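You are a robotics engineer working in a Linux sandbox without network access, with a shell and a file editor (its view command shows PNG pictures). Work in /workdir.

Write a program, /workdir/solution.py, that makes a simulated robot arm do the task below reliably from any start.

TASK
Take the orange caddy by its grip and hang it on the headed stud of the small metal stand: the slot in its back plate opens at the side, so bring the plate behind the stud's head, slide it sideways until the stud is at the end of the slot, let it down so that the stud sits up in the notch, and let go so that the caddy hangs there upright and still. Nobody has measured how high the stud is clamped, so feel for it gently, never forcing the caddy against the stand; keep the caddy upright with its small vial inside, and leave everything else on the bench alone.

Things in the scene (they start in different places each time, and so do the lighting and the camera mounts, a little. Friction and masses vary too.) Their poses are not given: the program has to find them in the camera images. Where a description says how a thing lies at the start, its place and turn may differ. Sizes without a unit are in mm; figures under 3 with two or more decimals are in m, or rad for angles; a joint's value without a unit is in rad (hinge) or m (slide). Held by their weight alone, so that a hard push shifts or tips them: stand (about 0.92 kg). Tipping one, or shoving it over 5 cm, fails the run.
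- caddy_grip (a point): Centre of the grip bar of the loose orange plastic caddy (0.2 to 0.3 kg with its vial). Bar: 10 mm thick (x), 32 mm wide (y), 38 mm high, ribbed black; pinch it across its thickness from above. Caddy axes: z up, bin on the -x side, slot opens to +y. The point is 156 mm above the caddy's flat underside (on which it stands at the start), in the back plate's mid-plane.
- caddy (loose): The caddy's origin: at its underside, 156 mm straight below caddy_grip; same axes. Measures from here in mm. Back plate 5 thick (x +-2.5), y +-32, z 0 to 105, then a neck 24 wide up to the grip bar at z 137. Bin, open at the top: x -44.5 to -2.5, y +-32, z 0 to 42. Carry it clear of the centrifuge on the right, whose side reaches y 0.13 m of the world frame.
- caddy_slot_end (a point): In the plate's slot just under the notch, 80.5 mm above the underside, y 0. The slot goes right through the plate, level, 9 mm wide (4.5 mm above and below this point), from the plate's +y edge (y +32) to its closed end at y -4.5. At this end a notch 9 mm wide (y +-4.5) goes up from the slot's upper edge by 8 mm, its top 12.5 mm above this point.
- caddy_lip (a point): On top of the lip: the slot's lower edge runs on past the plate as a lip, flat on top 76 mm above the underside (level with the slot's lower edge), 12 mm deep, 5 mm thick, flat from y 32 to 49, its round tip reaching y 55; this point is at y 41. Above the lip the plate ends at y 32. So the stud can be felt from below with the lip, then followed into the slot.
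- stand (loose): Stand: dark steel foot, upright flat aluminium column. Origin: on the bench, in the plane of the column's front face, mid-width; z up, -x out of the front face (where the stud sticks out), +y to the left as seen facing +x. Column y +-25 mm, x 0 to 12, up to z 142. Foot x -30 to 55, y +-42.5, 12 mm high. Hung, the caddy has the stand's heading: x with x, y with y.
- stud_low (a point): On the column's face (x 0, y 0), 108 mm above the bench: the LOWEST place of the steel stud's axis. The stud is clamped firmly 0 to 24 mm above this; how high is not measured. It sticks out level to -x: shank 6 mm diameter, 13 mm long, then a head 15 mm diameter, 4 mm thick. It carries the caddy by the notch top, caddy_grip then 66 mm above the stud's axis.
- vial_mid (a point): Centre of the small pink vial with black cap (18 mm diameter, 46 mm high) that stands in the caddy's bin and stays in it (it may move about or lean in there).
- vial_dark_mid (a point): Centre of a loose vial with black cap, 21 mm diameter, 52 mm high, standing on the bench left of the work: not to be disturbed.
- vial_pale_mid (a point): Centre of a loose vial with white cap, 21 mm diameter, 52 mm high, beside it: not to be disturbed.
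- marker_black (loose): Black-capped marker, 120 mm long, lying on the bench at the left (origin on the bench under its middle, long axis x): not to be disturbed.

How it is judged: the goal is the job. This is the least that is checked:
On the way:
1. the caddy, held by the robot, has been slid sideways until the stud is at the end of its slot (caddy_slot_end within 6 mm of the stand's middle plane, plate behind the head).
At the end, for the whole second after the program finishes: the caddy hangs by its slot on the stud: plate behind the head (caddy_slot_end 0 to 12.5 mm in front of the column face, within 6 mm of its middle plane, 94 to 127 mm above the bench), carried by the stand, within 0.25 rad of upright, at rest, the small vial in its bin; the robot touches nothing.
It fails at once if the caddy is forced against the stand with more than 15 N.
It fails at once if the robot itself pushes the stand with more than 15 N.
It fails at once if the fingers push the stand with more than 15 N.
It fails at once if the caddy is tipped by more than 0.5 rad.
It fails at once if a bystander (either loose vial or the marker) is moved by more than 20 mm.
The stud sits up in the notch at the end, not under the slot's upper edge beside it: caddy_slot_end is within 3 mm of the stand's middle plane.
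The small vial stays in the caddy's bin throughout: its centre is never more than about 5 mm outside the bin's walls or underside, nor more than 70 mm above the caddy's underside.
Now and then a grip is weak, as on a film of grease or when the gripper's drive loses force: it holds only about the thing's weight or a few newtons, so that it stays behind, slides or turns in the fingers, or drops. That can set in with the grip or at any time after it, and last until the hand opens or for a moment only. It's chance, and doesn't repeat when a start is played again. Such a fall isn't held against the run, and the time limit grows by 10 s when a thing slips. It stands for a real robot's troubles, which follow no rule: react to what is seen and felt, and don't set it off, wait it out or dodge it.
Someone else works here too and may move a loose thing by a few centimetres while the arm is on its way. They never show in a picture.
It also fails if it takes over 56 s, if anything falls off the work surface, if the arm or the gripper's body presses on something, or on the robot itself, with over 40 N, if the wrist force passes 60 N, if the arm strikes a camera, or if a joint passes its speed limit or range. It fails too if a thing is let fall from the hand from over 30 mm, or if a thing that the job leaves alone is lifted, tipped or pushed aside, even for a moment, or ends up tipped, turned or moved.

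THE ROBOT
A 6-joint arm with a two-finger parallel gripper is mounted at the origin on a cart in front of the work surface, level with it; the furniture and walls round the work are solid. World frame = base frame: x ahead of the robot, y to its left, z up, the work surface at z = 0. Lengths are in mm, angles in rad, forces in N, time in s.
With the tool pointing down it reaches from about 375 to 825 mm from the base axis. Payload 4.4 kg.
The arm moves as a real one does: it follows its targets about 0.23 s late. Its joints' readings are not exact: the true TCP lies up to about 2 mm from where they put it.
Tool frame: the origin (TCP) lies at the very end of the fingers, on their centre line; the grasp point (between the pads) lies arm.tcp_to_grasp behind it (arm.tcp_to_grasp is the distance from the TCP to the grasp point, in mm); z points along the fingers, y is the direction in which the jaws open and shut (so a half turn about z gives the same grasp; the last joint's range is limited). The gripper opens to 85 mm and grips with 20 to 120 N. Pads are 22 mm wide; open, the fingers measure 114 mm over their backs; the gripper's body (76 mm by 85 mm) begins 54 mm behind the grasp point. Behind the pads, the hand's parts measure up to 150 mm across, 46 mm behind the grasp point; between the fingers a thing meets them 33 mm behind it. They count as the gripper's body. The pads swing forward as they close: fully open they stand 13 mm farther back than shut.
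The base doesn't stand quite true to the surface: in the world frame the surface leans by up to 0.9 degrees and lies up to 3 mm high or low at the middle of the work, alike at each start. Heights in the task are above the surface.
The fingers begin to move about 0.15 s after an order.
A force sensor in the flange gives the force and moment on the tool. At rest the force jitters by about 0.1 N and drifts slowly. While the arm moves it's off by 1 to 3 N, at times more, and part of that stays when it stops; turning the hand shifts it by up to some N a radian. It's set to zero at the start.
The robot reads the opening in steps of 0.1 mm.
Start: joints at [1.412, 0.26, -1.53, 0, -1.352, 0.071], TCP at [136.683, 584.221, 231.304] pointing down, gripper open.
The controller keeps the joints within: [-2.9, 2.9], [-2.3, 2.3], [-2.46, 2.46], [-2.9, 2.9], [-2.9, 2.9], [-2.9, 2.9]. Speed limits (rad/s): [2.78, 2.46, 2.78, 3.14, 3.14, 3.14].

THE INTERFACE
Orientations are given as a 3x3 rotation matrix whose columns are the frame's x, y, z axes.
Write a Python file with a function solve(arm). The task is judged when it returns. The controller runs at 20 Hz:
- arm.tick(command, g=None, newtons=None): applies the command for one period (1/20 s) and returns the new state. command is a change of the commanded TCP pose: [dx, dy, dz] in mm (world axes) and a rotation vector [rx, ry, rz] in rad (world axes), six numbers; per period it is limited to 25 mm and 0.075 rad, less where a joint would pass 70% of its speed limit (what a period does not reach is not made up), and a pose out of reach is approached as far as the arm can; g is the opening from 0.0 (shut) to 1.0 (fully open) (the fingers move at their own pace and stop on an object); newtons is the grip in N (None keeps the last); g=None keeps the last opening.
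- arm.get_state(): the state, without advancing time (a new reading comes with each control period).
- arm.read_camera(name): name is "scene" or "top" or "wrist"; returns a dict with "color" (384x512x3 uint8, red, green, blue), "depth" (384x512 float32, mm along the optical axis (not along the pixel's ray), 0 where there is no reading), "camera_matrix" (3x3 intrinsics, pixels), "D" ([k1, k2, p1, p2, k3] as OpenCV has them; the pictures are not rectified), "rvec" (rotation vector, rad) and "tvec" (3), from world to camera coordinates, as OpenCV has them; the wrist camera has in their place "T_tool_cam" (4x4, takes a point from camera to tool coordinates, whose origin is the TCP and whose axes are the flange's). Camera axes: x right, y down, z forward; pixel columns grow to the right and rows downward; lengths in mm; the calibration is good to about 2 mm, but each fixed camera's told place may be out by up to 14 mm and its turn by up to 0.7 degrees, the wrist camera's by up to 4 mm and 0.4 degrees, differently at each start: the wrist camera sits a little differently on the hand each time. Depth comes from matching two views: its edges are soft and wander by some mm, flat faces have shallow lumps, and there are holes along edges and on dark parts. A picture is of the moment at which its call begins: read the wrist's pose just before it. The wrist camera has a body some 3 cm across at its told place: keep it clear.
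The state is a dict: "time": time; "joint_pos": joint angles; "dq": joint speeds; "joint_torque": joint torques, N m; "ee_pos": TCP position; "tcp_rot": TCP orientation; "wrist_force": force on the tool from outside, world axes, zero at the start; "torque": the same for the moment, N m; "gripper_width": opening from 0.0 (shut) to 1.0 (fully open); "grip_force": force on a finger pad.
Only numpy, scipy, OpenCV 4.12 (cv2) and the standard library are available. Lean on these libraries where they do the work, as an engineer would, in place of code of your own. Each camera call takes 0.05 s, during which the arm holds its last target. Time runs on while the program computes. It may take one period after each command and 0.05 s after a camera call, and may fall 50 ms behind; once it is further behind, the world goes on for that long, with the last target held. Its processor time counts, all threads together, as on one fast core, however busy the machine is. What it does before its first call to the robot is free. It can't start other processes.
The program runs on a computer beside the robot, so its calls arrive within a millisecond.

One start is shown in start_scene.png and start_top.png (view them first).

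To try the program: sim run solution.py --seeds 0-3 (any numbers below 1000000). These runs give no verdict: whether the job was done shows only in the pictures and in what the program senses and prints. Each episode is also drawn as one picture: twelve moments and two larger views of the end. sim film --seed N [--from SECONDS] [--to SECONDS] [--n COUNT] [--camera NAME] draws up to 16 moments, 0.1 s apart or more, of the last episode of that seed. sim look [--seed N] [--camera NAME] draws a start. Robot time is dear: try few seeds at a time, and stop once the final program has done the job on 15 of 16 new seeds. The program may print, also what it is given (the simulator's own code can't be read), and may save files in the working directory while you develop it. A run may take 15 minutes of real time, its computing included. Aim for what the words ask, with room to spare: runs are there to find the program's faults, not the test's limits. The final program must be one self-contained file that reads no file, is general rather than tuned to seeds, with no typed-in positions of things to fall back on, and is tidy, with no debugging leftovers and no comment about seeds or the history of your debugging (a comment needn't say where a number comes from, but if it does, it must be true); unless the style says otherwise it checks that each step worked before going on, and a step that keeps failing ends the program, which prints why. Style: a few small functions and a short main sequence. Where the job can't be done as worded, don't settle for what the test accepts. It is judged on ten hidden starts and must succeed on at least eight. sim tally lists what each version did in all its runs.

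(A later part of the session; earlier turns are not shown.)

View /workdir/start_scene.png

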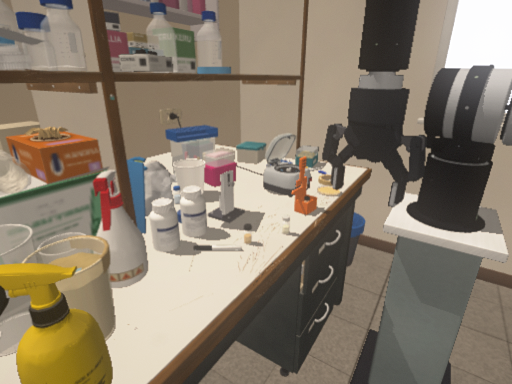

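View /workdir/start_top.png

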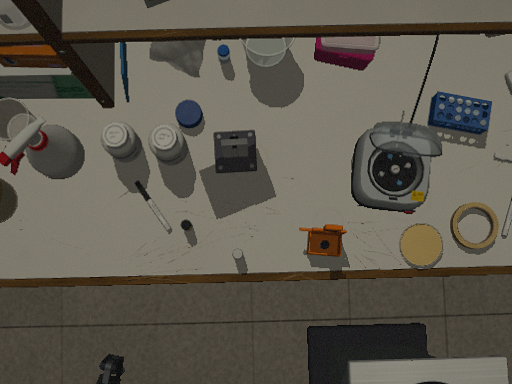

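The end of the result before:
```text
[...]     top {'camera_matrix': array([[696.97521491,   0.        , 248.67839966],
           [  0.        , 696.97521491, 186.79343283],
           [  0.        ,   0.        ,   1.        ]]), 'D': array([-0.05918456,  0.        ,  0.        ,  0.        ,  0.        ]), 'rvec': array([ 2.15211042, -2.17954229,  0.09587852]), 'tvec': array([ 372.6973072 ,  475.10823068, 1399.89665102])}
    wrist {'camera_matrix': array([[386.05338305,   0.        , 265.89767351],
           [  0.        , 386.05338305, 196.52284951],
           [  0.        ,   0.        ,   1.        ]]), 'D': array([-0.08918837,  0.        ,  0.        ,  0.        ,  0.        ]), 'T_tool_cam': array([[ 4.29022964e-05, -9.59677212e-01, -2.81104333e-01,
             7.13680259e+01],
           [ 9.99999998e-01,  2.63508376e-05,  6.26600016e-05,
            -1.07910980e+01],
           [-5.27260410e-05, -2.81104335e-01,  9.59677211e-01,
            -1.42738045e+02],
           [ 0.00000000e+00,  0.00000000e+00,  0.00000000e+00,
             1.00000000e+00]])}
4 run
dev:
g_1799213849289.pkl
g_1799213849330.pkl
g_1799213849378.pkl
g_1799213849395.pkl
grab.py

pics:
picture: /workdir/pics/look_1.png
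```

```bash
cd /workdir; cat > dev/u.py <<'E'
import numpy as np, cv2, pickle, glob
def cloud(c,s=None):
    h,w=c['depth'].shape
    uv=np.stack(np.meshgrid(np.arange(w),np.arange(h)),-1).reshape(-1,1,2).astype(np.float32)
    n=cv2.undistortPoints(uv,c['camera_matrix'],c['D']).reshape(h,w,2)
    p=np.dstack([n,np.ones((h,w))])*c['depth'][...,None]
    if 'rvec' in c:
        R=cv2.Rodrigues(c['rvec'])[0]; return (p-c['tvec'])@R
    T=c['T_tool_cam']; p=p@T[:3,:3].T+T[:3,3]
    return p@s['tcp_rot'].T+s['ee_pos']
def cm(v,lo,hi,valid=None):
    im=cv2.applyColorMap((np.clip((v-lo)/(hi-lo),0,1)*255).astype(np.uint8),cv2.COLORMAP_TURBO)
    if valid is not None: im[~valid]=0
    return im
E
cat > dev/v1.py <<'E'
from u import *
rows=[]
for f in sorted(glob.glob('g_*.pkl')):
    d=pickle.load(open(f,'rb')); c=d['top']; P=cloud(c)
    a=c['color'][...,::-1]; b=cm(P[...,2],-20,200,c['depth']>0)
    rows.append(cv2.resize(np.hstack([a[70:300,100:460],b[70:300,100:460]]),None,fx=2,fy=2,interpolation=cv2.INTER_NEAREST))
    hsv=cv2.cvtColor(c['color'],cv2.COLOR_RGB2HSV)
    m=(hsv[...,0]<16)&(hsv[...,1]>170)&(P[...,2]>20)&(P[...,0]<600)&(c['depth']>0)
    print(np.median(P[m],0), P[150,236], -cv2.Rodrigues(c['rvec'])[0].T@c['tvec'])
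cv2.imwrite('a.png',np.vstack(rows))
E
cd dev; python3 v1.py
```

View /workdir/dev/a.png

View /workdir/pics/look_1.png

```text
[413.98865647 224.43019398 135.99534179] [538.81260166 403.76104713  -9.24648395] [ 331.75756024  364.53547612 1412.92173782]
[420.71992509 233.52179029  59.58105223] [557.139382   391.97592384  19.16479879] [ 339.17218523  352.89958812 1443.87182833]
[531.78079731 290.88558664  61.95807437] [571.21682163 400.48576238   9.61693864] [ 324.81154732  352.75011145 1450.55346876]
[406.95832857 450.10651668  53.44440157] [582.62670667 412.18339105   5.67596366] [ 341.80870246  372.08038422 1423.90695525]
```

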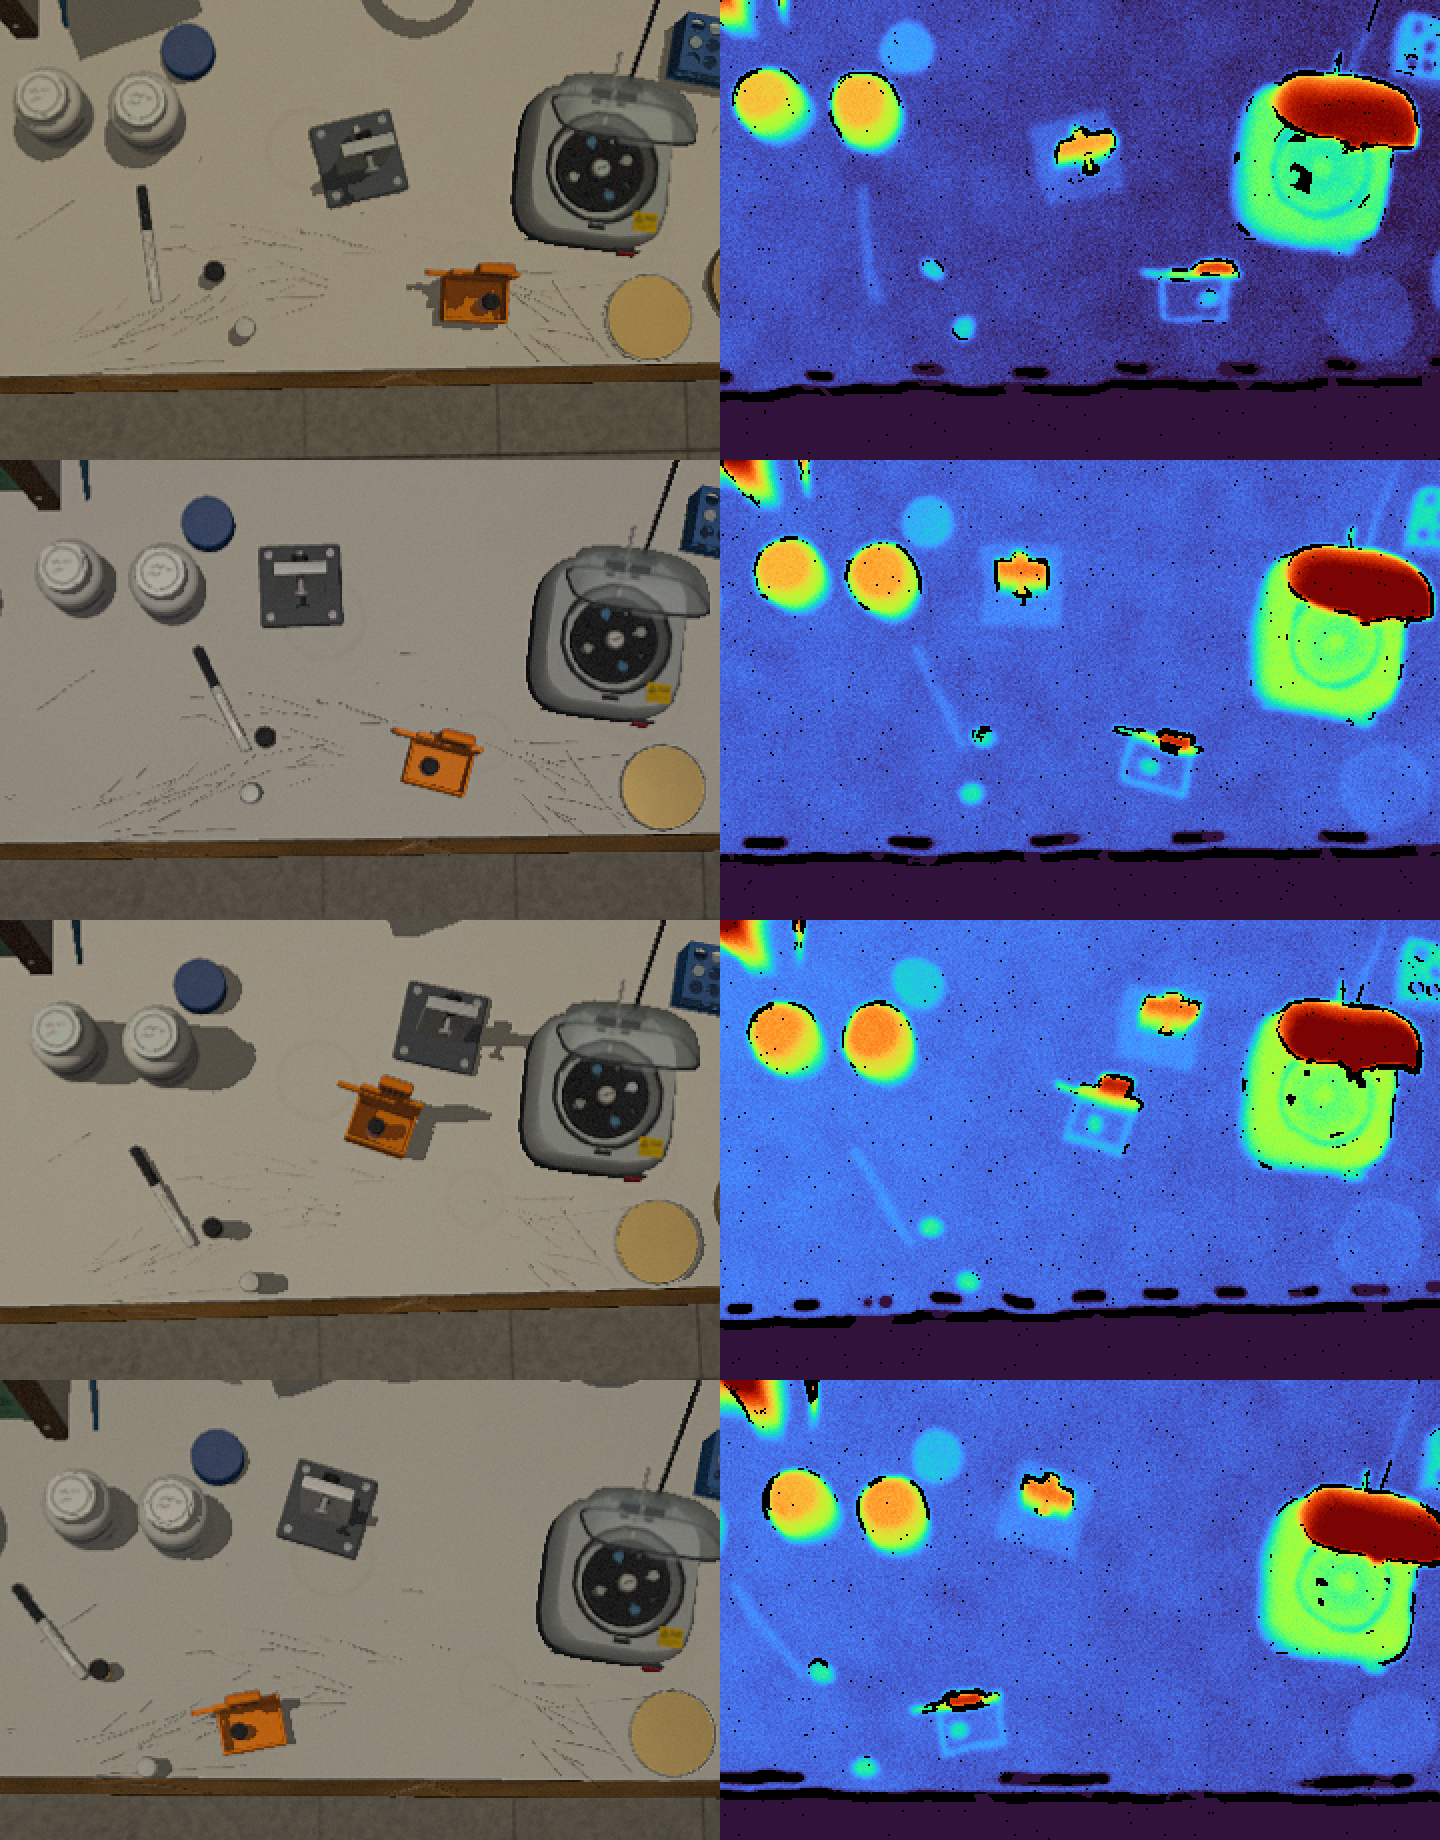

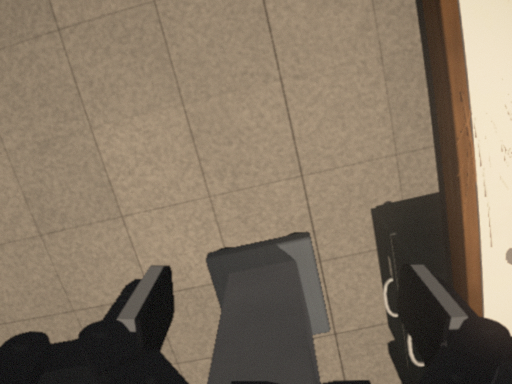

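```bash
cd /workdir/dev; cat > top.py <<'E'
import numpy as np, cv2
from u import cloud
def survey(c):
    P=cloud(c); ok=c['depth']>0
    area=ok&(P[...,0]>350)&(P[...,0]<760)&(P[...,1]>110)&(P[...,1]<640)
    Q=P[area][::7]; A=np.c_[Q[:,:2],np.ones(len(Q))]; k=np.array([0,0,np.median(Q[:,2])])
    for tol in (15,8,5,4):
        m=abs(A@k-Q[:,2])<tol; k=np.linalg.lstsq(A[m],Q[m,2],rcond=None)[0]
    H=P[...,2]-P[...,:2]@k[:2]-k[2]
    hsv=cv2.cvtColor(c['color'],cv2.COLOR_RGB2HSV)
    o=area&(hsv[...,0]<17)&(hsv[...,1]>170)&(H>20)
    n,l,st,_=cv2.connectedComponentsWithStats(cv2.dilate(o.astype(np.uint8),np.ones((5,5))))
    o&=l==1+np.argmax(st[1:,4])
    pl=P[o&(H>60)][:,:2]; u=np.linalg.svd(pl-pl.mean(0))[2][0]; u*=np.sign(u[1])
    cad=np.r_[np.median(P[o&(H>140)][:,:2],0),np.arctan2(-u[0],u[1])]
    v=hsv[...,2].astype(float); b=np.median(v[area])
    foot=area&(H>6)&(H<20)&(v<0.6*b)&(hsv[...,1]<100)
    col=area&(H>115)&(H<155)
    n,l,st,cen=cv2.connectedComponentsWithStats(cv2.morphologyEx(foot.astype(np.uint8),cv2.MORPH_OPEN,np.ones((3,3))))
    i=1+np.argmax(st[1:,4]); r=cv2.minAreaRect(P[l==i][:,:2].astype(np.float32))
    a=(np.radians(r[2])+np.pi/4)%(np.pi/2)-np.pi/4
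    return cad,np.r_[np.array(r[0])-12.5*np.array([np.cos(a),np.sin(a)]),a],r[1]
if __name__=='__main__':
    import glob,pickle
    for f in sorted(glob.glob('g_*.pkl')): print(survey(pickle.load(open(f,'rb'))['top']))
E
python3 top.py
python3 - <<'E'
u=open('u.py').read(); t=open('top.py').read().split("if __name__")[0].replace('from u import cloud','')
open('ex1.py','w').write(u+t+'''
import time
from scipy.spatial.transform import Rotation as Rot
def RR(a): return np.array([[-np.sin(a),np.cos(a),0],[np.cos(a),np.sin(a),0],[0,0,-1]])
def solve(arm):
    s=arm.get_state(); C=[s['ee_pos'].copy(),s['tcp_rot'].copy()]; log=[]; pics=[]
    def step(p,R,g=None,n=None):
        s=arm.tick(np.r_[p-C[0],Rot.from_matrix(R@C[1].T).as_rotvec()],g,n); C[0]=p.copy(); C[1]=R; log.append((p.copy(),s))
    def move(p,a,T,w=8,g=None,n=None,lin=False):
        p=np.array(p,float);p0,R0=C[0].copy(),C[1]; rv=Rot.from_matrix(RR(a)@R0.T).as_rotvec(); N=int(T*20)
        for i in range(1,N+1):
            u=i/N if lin else (1-np.cos(np.pi*i/N))/2
            step(p0+u*(p-p0),Rot.from_rotvec(rv*u).as_matrix()@R0,g,n)
        for i in range(w): step(C[0],C[1],g,n)
    def pic(name): s=arm.get_state(); pics.append((name,s,arm.read_camera('wrist')))
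    top=arm.read_camera('top'); cad,st,_=survey(top); print(cad,st)
    def at(o,x,y,z): return [o[0]+x*np.cos(o[2])-y*np.sin(o[2]),o[1]+x*np.sin(o[2])+y*np.cos(o[2]),z]
    move(at(st,-90,-20,240),st[2],2.5); pic('st1')
    move(at(st,-40,-45,215),st[2],1); pic('st2')
    move(at(cad,-50,0,240),cad[2],1.5); pic('c1')
    move(at(cad,0,0,205),cad[2],1); pic('c2')
    move(at(cad,0,0,143),cad[2],1); pic('c3')
    move(C[0],cad[2],.1,20,0,60); pic('c4')
    move(at(cad,0,0,172),cad[2],1); pic('c5')
    move(at(st,-60,-50,172),st[2],2); pic('h1')
    move(at(st,-35,-50,172),st[2],1); pic('h2')
    move(at(st,-35,-50,192),st[2],4,20,lin=True)
    move(at(st,-35,-20,192),st[2],2,20,lin=True)
    move(at(st,-35,-20,172),st[2],2,20,lin=True)
    pickle.dump(dict(top=top,pics=pics,log=log,cad=cad,st=st),open('/workdir/dev/e_%d.pkl'%(time.time()*1000),'wb'))
''')
E
cd ..; sim run dev/ex1.py --seeds 0-1
```

```text
(array([6.74714708e+02, 3.82888390e+02, 5.27528938e-03]), array([520.03082812, 330.55479201,  -0.59913315]), (92.5738525390625, 70.54047393798828))
(array([6.84639517e+02, 4.21299956e+02, 8.06738939e-03]), array([ 5.55297764e+02,  3.63627370e+02, -6.55294755e-02]), (79.9131088256836, 31.34331703186035))
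(array([6.93926383e+02, 3.55948641e+02, 1.15218265e-02]), array([ 6.05484455e+02,  2.27006219e+02, -2.36426919e-01]), (84.76805877685547, 73.43890380859375))
(array([ 6.91076888e+02,  4.39478263e+02, -1.66184888e-03]), array([ 6.01165271e+02,  3.61184394e+02, -3.09482754e-01]), (82.53824615478516, 83.36176300048828))
seed 0: stopped at 6.83 s: the arm or the gripper's body pressed on something with over 40 N (gripper body/arm wrist3 on reagent_rack_c0) (6.83 s)
  peaks (forces smoothed over 0.04 s; joint_speed as a share of its limit): {'wrist_N': 47.83, 'joint_speed': 0.23}
  printed:
    [ 6.90873888e+02  4.07632490e+02 -2.37251654e-03] [5.82564598e+02 3.54235465e+02 1.53861452e-01]
seed 1: stopped at 7.10 s: the arm or the gripper's body pressed on something with over 40 N (arm wrist2 on reagent_rack_c0) (7.1 s)
  peaks (forces smoothed over 0.04 s; joint_speed as a share of its limit): {'wrist_N': 1.77, 'joint_speed': 0.23}
  printed:
    [6.74904159e+02 3.99757780e+02 4.92872331e-03] [ 5.25759549e+02  3.52378523e+02 -2.22696593e-01]
seed 0 drawn, picture: /workdir/pics/film_6_0.png
seed 1 drawn, picture: /workdir/pics/film_6_1.png
2 run
```

View /workdir/pics/film_6_0.png

```bash
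cd /workdir/dev; cat > v2.py <<'E'
from u import *
d=pickle.load(open(sorted(glob.glob('g_*.pkl'))[1],'rb')); c=d['top']; P=cloud(c)
hsv=cv2.cvtColor(c['color'],cv2.COLOR_RGB2HSV)
for r in range(10,50,3): print(r,P[r,260].round(),hsv[r,260])
for f in sorted(glob.glob('g_*.pkl')):
    c=pickle.load(open(f,'rb'))['top']; P=cloud(c); hsv=cv2.cvtColor(c['color'],cv2.COLOR_RGB2HSV)
    m=(hsv[...,0]<17)&(hsv[...,1]>150)&(P[...,2]>30)&(P[...,2]<200)&(P[...,0]<600)&(c['depth']>0)
    print(np.percentile(hsv[m],[2,25,50,75,98],axis=0).T, np.median(hsv[200:220,250:280].reshape(-1,3),0))
    m=(P[...,2]>230)&(P[...,2]<1000)&(P[...,1]>150)&(P[...,1]<500)&(P[...,0]>400)
    print('shelf',np.percentile(P[m],[1,50,99],axis=0).T)
    print('foot', hsv[m&False].shape)
cv2.imwrite('a.png',cv2.resize(np.hstack([c['color'][...,::-1],cm(P[...,2],-20,500)]),None,fx=1.5,fy=1.5))
E
python3 v2.py
```

View /workdir/dev/a.png

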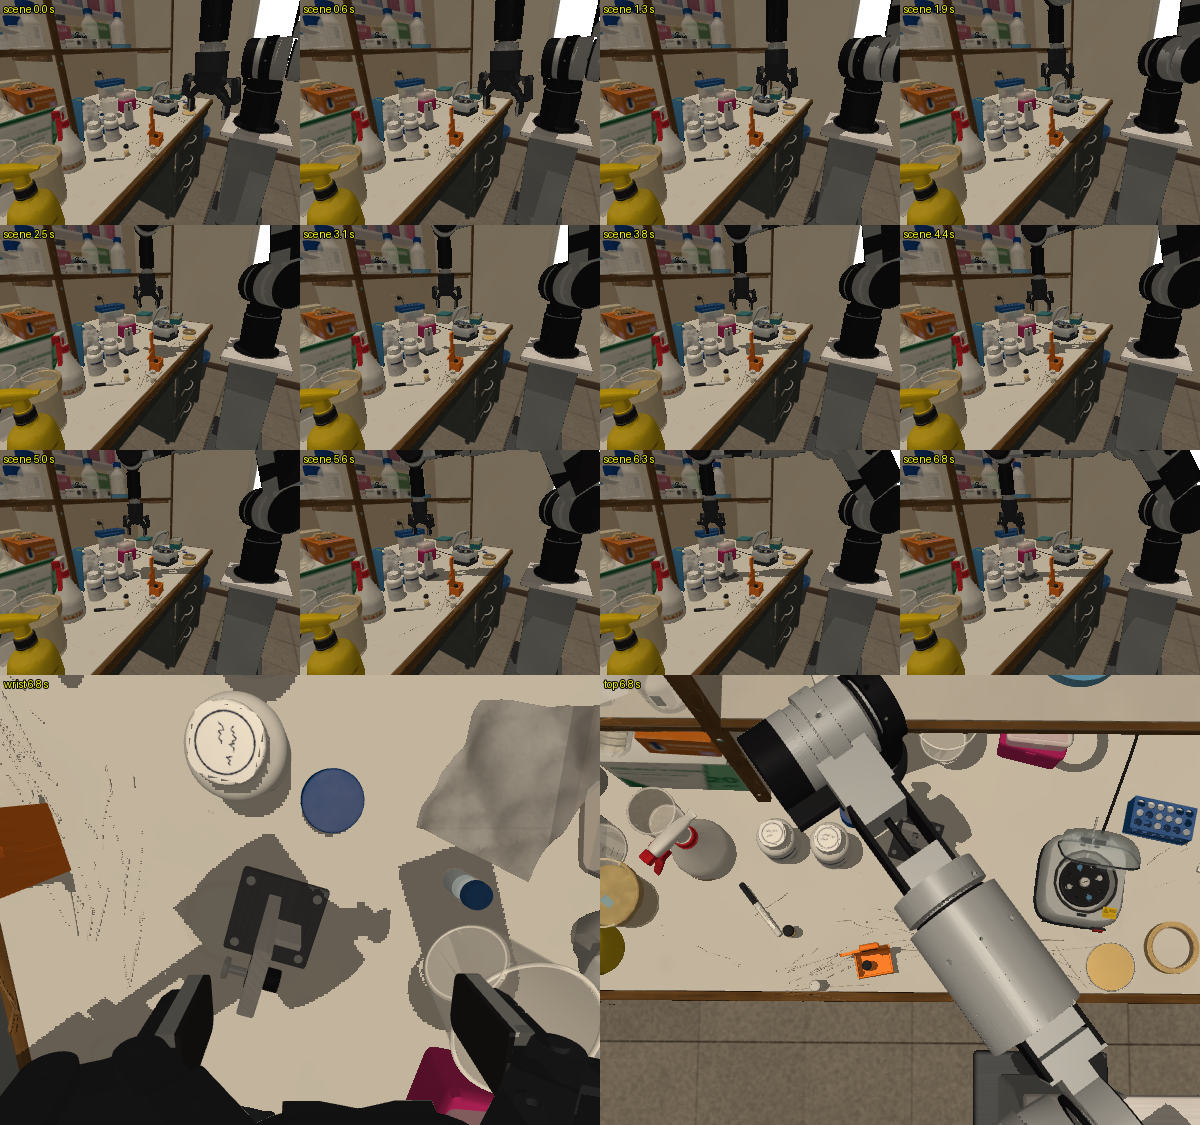

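```text
10 [708. 342. 427.] [ 16  30 128]
13 [704. 342. 424.] [ 20  36 127]
16 [698. 343. 428.] [ 21  34 128]
19 [694. 343. 425.] [ 21  38 129]
22 [690. 343. 424.] [ 18 158  76]
25 [685. 343. 426.] [ 17 202  62]
28 [682. 343. 421.] [ 14 140  62]
31 [688. 343. 389.] [ 16 134  40]
34 [766. 340. 135.] [ 21  29 140]
37 [781. 340.  70.] [ 17  22 105]
40 [786. 339.  34.] [21 30 86]
43 [787. 339.  11.] [ 16  34 127]
46 [782. 339.   4.] [ 5 22 69]
49 [776. 339.   4.] [21 26 68]
[[  0.    2.   12.   14.   15. ]
 [152.4 205.  222.  239.  251.2]
 [ 56.   73.   93.  150.  168. ]] [ 20.  53. 150.]
shelf [[668.88143501 683.83136435 702.17968574]
 [154.10144283 334.03030193 497.03107587]
 [360.61097124 413.08289009 419.9053277 ]]
foot (0, 3)
[[  0.     5.    12.    13.    15.  ]
 [165.1  203.25 218.   229.   246.38]
 [ 52.62  78.   100.   167.   192.  ]] [ 19.  33. 145.]
shelf [[679.69795487 700.2622715  725.27944597]
 [153.66030999 327.39687315 496.50479511]
 [382.40173827 424.47132985 429.64581021]]
foot (0, 3)
[[  0.    11.    13.    14.    16.  ]
 [161.   210.   222.   236.   249.  ]
 [ 44.    75.    94.   140.25 169.  ]] [ 20.  42. 154.]
shelf [[687.68341344 706.84300493 733.11775335]
 [153.94387736 334.8507368  496.6481018 ]
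 [378.71071952 430.07507178 435.83905339]]
foot (0, 3)
[[  0.     2.    13.    14.    15.  ]
 [157.   202.   223.   236.5  247.  ]
 [ 59.16  85.   101.   168.5  189.68]] [ 21.  37. 143.]
shelf [[685.15989477 710.32006106 738.63274751]
 [153.36713371 322.76459281 496.62203293]
 [389.98682557 424.44425018 430.43625554]]
foot (0, 3)
```

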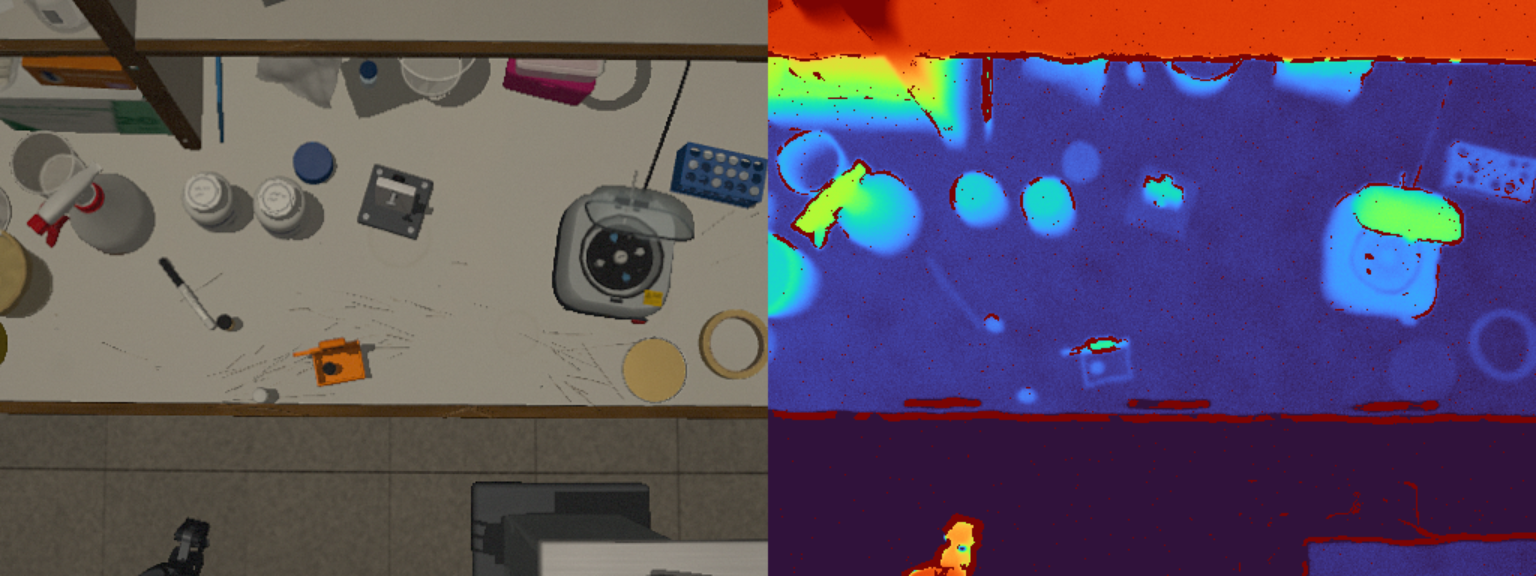

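```bash
cd /workdir/dev; python3 - <<'E'
t=open('top.py').read()
t=t.replace("&(H>20)\n","&(H>20)&(H<200)&(hsv[...,0]>6)\n")
a=t.index("    foot=area"); b=t.index("if __name__")
t=t[:a]+'''    foot=area&(H>5)&(H<22)&(v<0.65*b)&(hsv[...,1]<100)
    col=area&(H>110)&(H<160)&(hsv[...,1]<100)
    n,l,st,cen=cv2.connectedComponentsWithStats(col.astype(np.uint8))
    F=P[foot][:,:2]; c=[np.median(P[l==i][:,:2],0) for i in range(1,n) if st[i,4]>40]
    sc=[(np.linalg.norm(F-x,axis=1)<50).sum() for x in c]; x=c[np.argmax(sc)]
    r=cv2.minAreaRect(F[np.linalg.norm(F-x,axis=1)<68].astype(np.float32))
    a=(np.radians(r[2])+np.pi/4)%(np.pi/2)-np.pi/4
    return cad,np.r_[x-6*np.array([np.cos(a),np.sin(a)]),a],(r[1],sc)
'''+t[b:]
open('top.py','w').write(t)
e=open('ex1.py').read()
open('ex1.py','w').write(open('u.py').read()+t.split("if __name__")[0].replace('from u import cloud','')+e[e.index('import time'):])
E
python3 top.py
```

```text
(array([ 4.12246978e+02,  2.00021892e+02, -3.13457165e-02]), array([5.25461105e+02, 3.12854636e+02, 2.29944369e-01]), ((86.58956146240234, 97.61408233642578), [np.int64(40), np.int64(79), np.int64(83), np.int64(2), np.int64(858)]))
(array([ 4.20718901e+02,  2.20340718e+02, -3.29041718e-01]), array([5.79578039e+02, 3.61365041e+02, 2.30274967e-02]), ((85.56090545654297, 85.25537109375), [np.int64(14), np.int64(42), np.int64(85), np.int64(68), np.int64(773)]))
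(array([ 5.33936257e+02,  2.83258804e+02, -3.33297456e-01]), array([ 6.05770256e+02,  2.26191419e+02, -2.46933623e-01]), ((108.68704223632812, 84.59626770019531), [np.int64(26), np.int64(775), np.int64(128), np.int64(108), np.int64(32)]))
(array([4.09607784e+02, 4.32908158e+02, 1.64621829e-01]), array([ 5.98098417e+02,  3.57788112e+02, -3.11692779e-01]), ((87.6942367553711, 86.830322265625), [np.int64(30), np.int64(133), np.int64(816), np.int64(119), np.int64(2)]))
```

```bash
cd /workdir; sim run dev/ex1.py --seeds 0-1; cd dev; cat > v3.py <<'E'
from u import *
import sys
for k,f in enumerate(sorted(glob.glob('e_*.pkl'))):
    d=pickle.load(open(f,'rb')); ims=[]
    for n,s,c in d['pics']:
        P=cloud(c,s); a=c['color'][...,::-1].copy(); cv2.putText(a,n,(5,20),0,.7,(0,0,255),2)
        ims.append(np.hstack([a,cm(P[...,2],-10,200,c['depth']>0)]))
    ims.append(ims[0]*0)
    cv2.imwrite('a%d.png'%k,np.vstack([np.hstack(ims[i:i+2]) for i in range(0,10,2)]))
E
python3 v3.py
```

View /workdir/dev/a0.png

View /workdir/dev/a1.png

```text
seed 0: ran (28.1 s)
  peaks (forces smoothed over 0.04 s; joint_speed as a share of its limit): {'wrist_N': 15.27, 'joint_speed': 0.17}
  printed:
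    [4.10298782e+02 4.36142186e+02 1.49342522e-01] [ 5.98578834e+02  3.58524683e+02 -2.95683852e-01]
seed 1: ran (28.1 s)
  peaks (forces smoothed over 0.04 s; joint_speed as a share of its limit): {'wrist_N': 3.33, 'joint_speed': 0.25}
  printed:
    [ 4.11904730e+02  1.99368730e+02 -4.79843704e-02] [5.25604258e+02 3.13058867e+02 2.16216406e-01]
seed 0 drawn, picture: /workdir/pics/film_8_0.png
seed 1 drawn, picture: /workdir/pics/film_8_1.png
2 run
```

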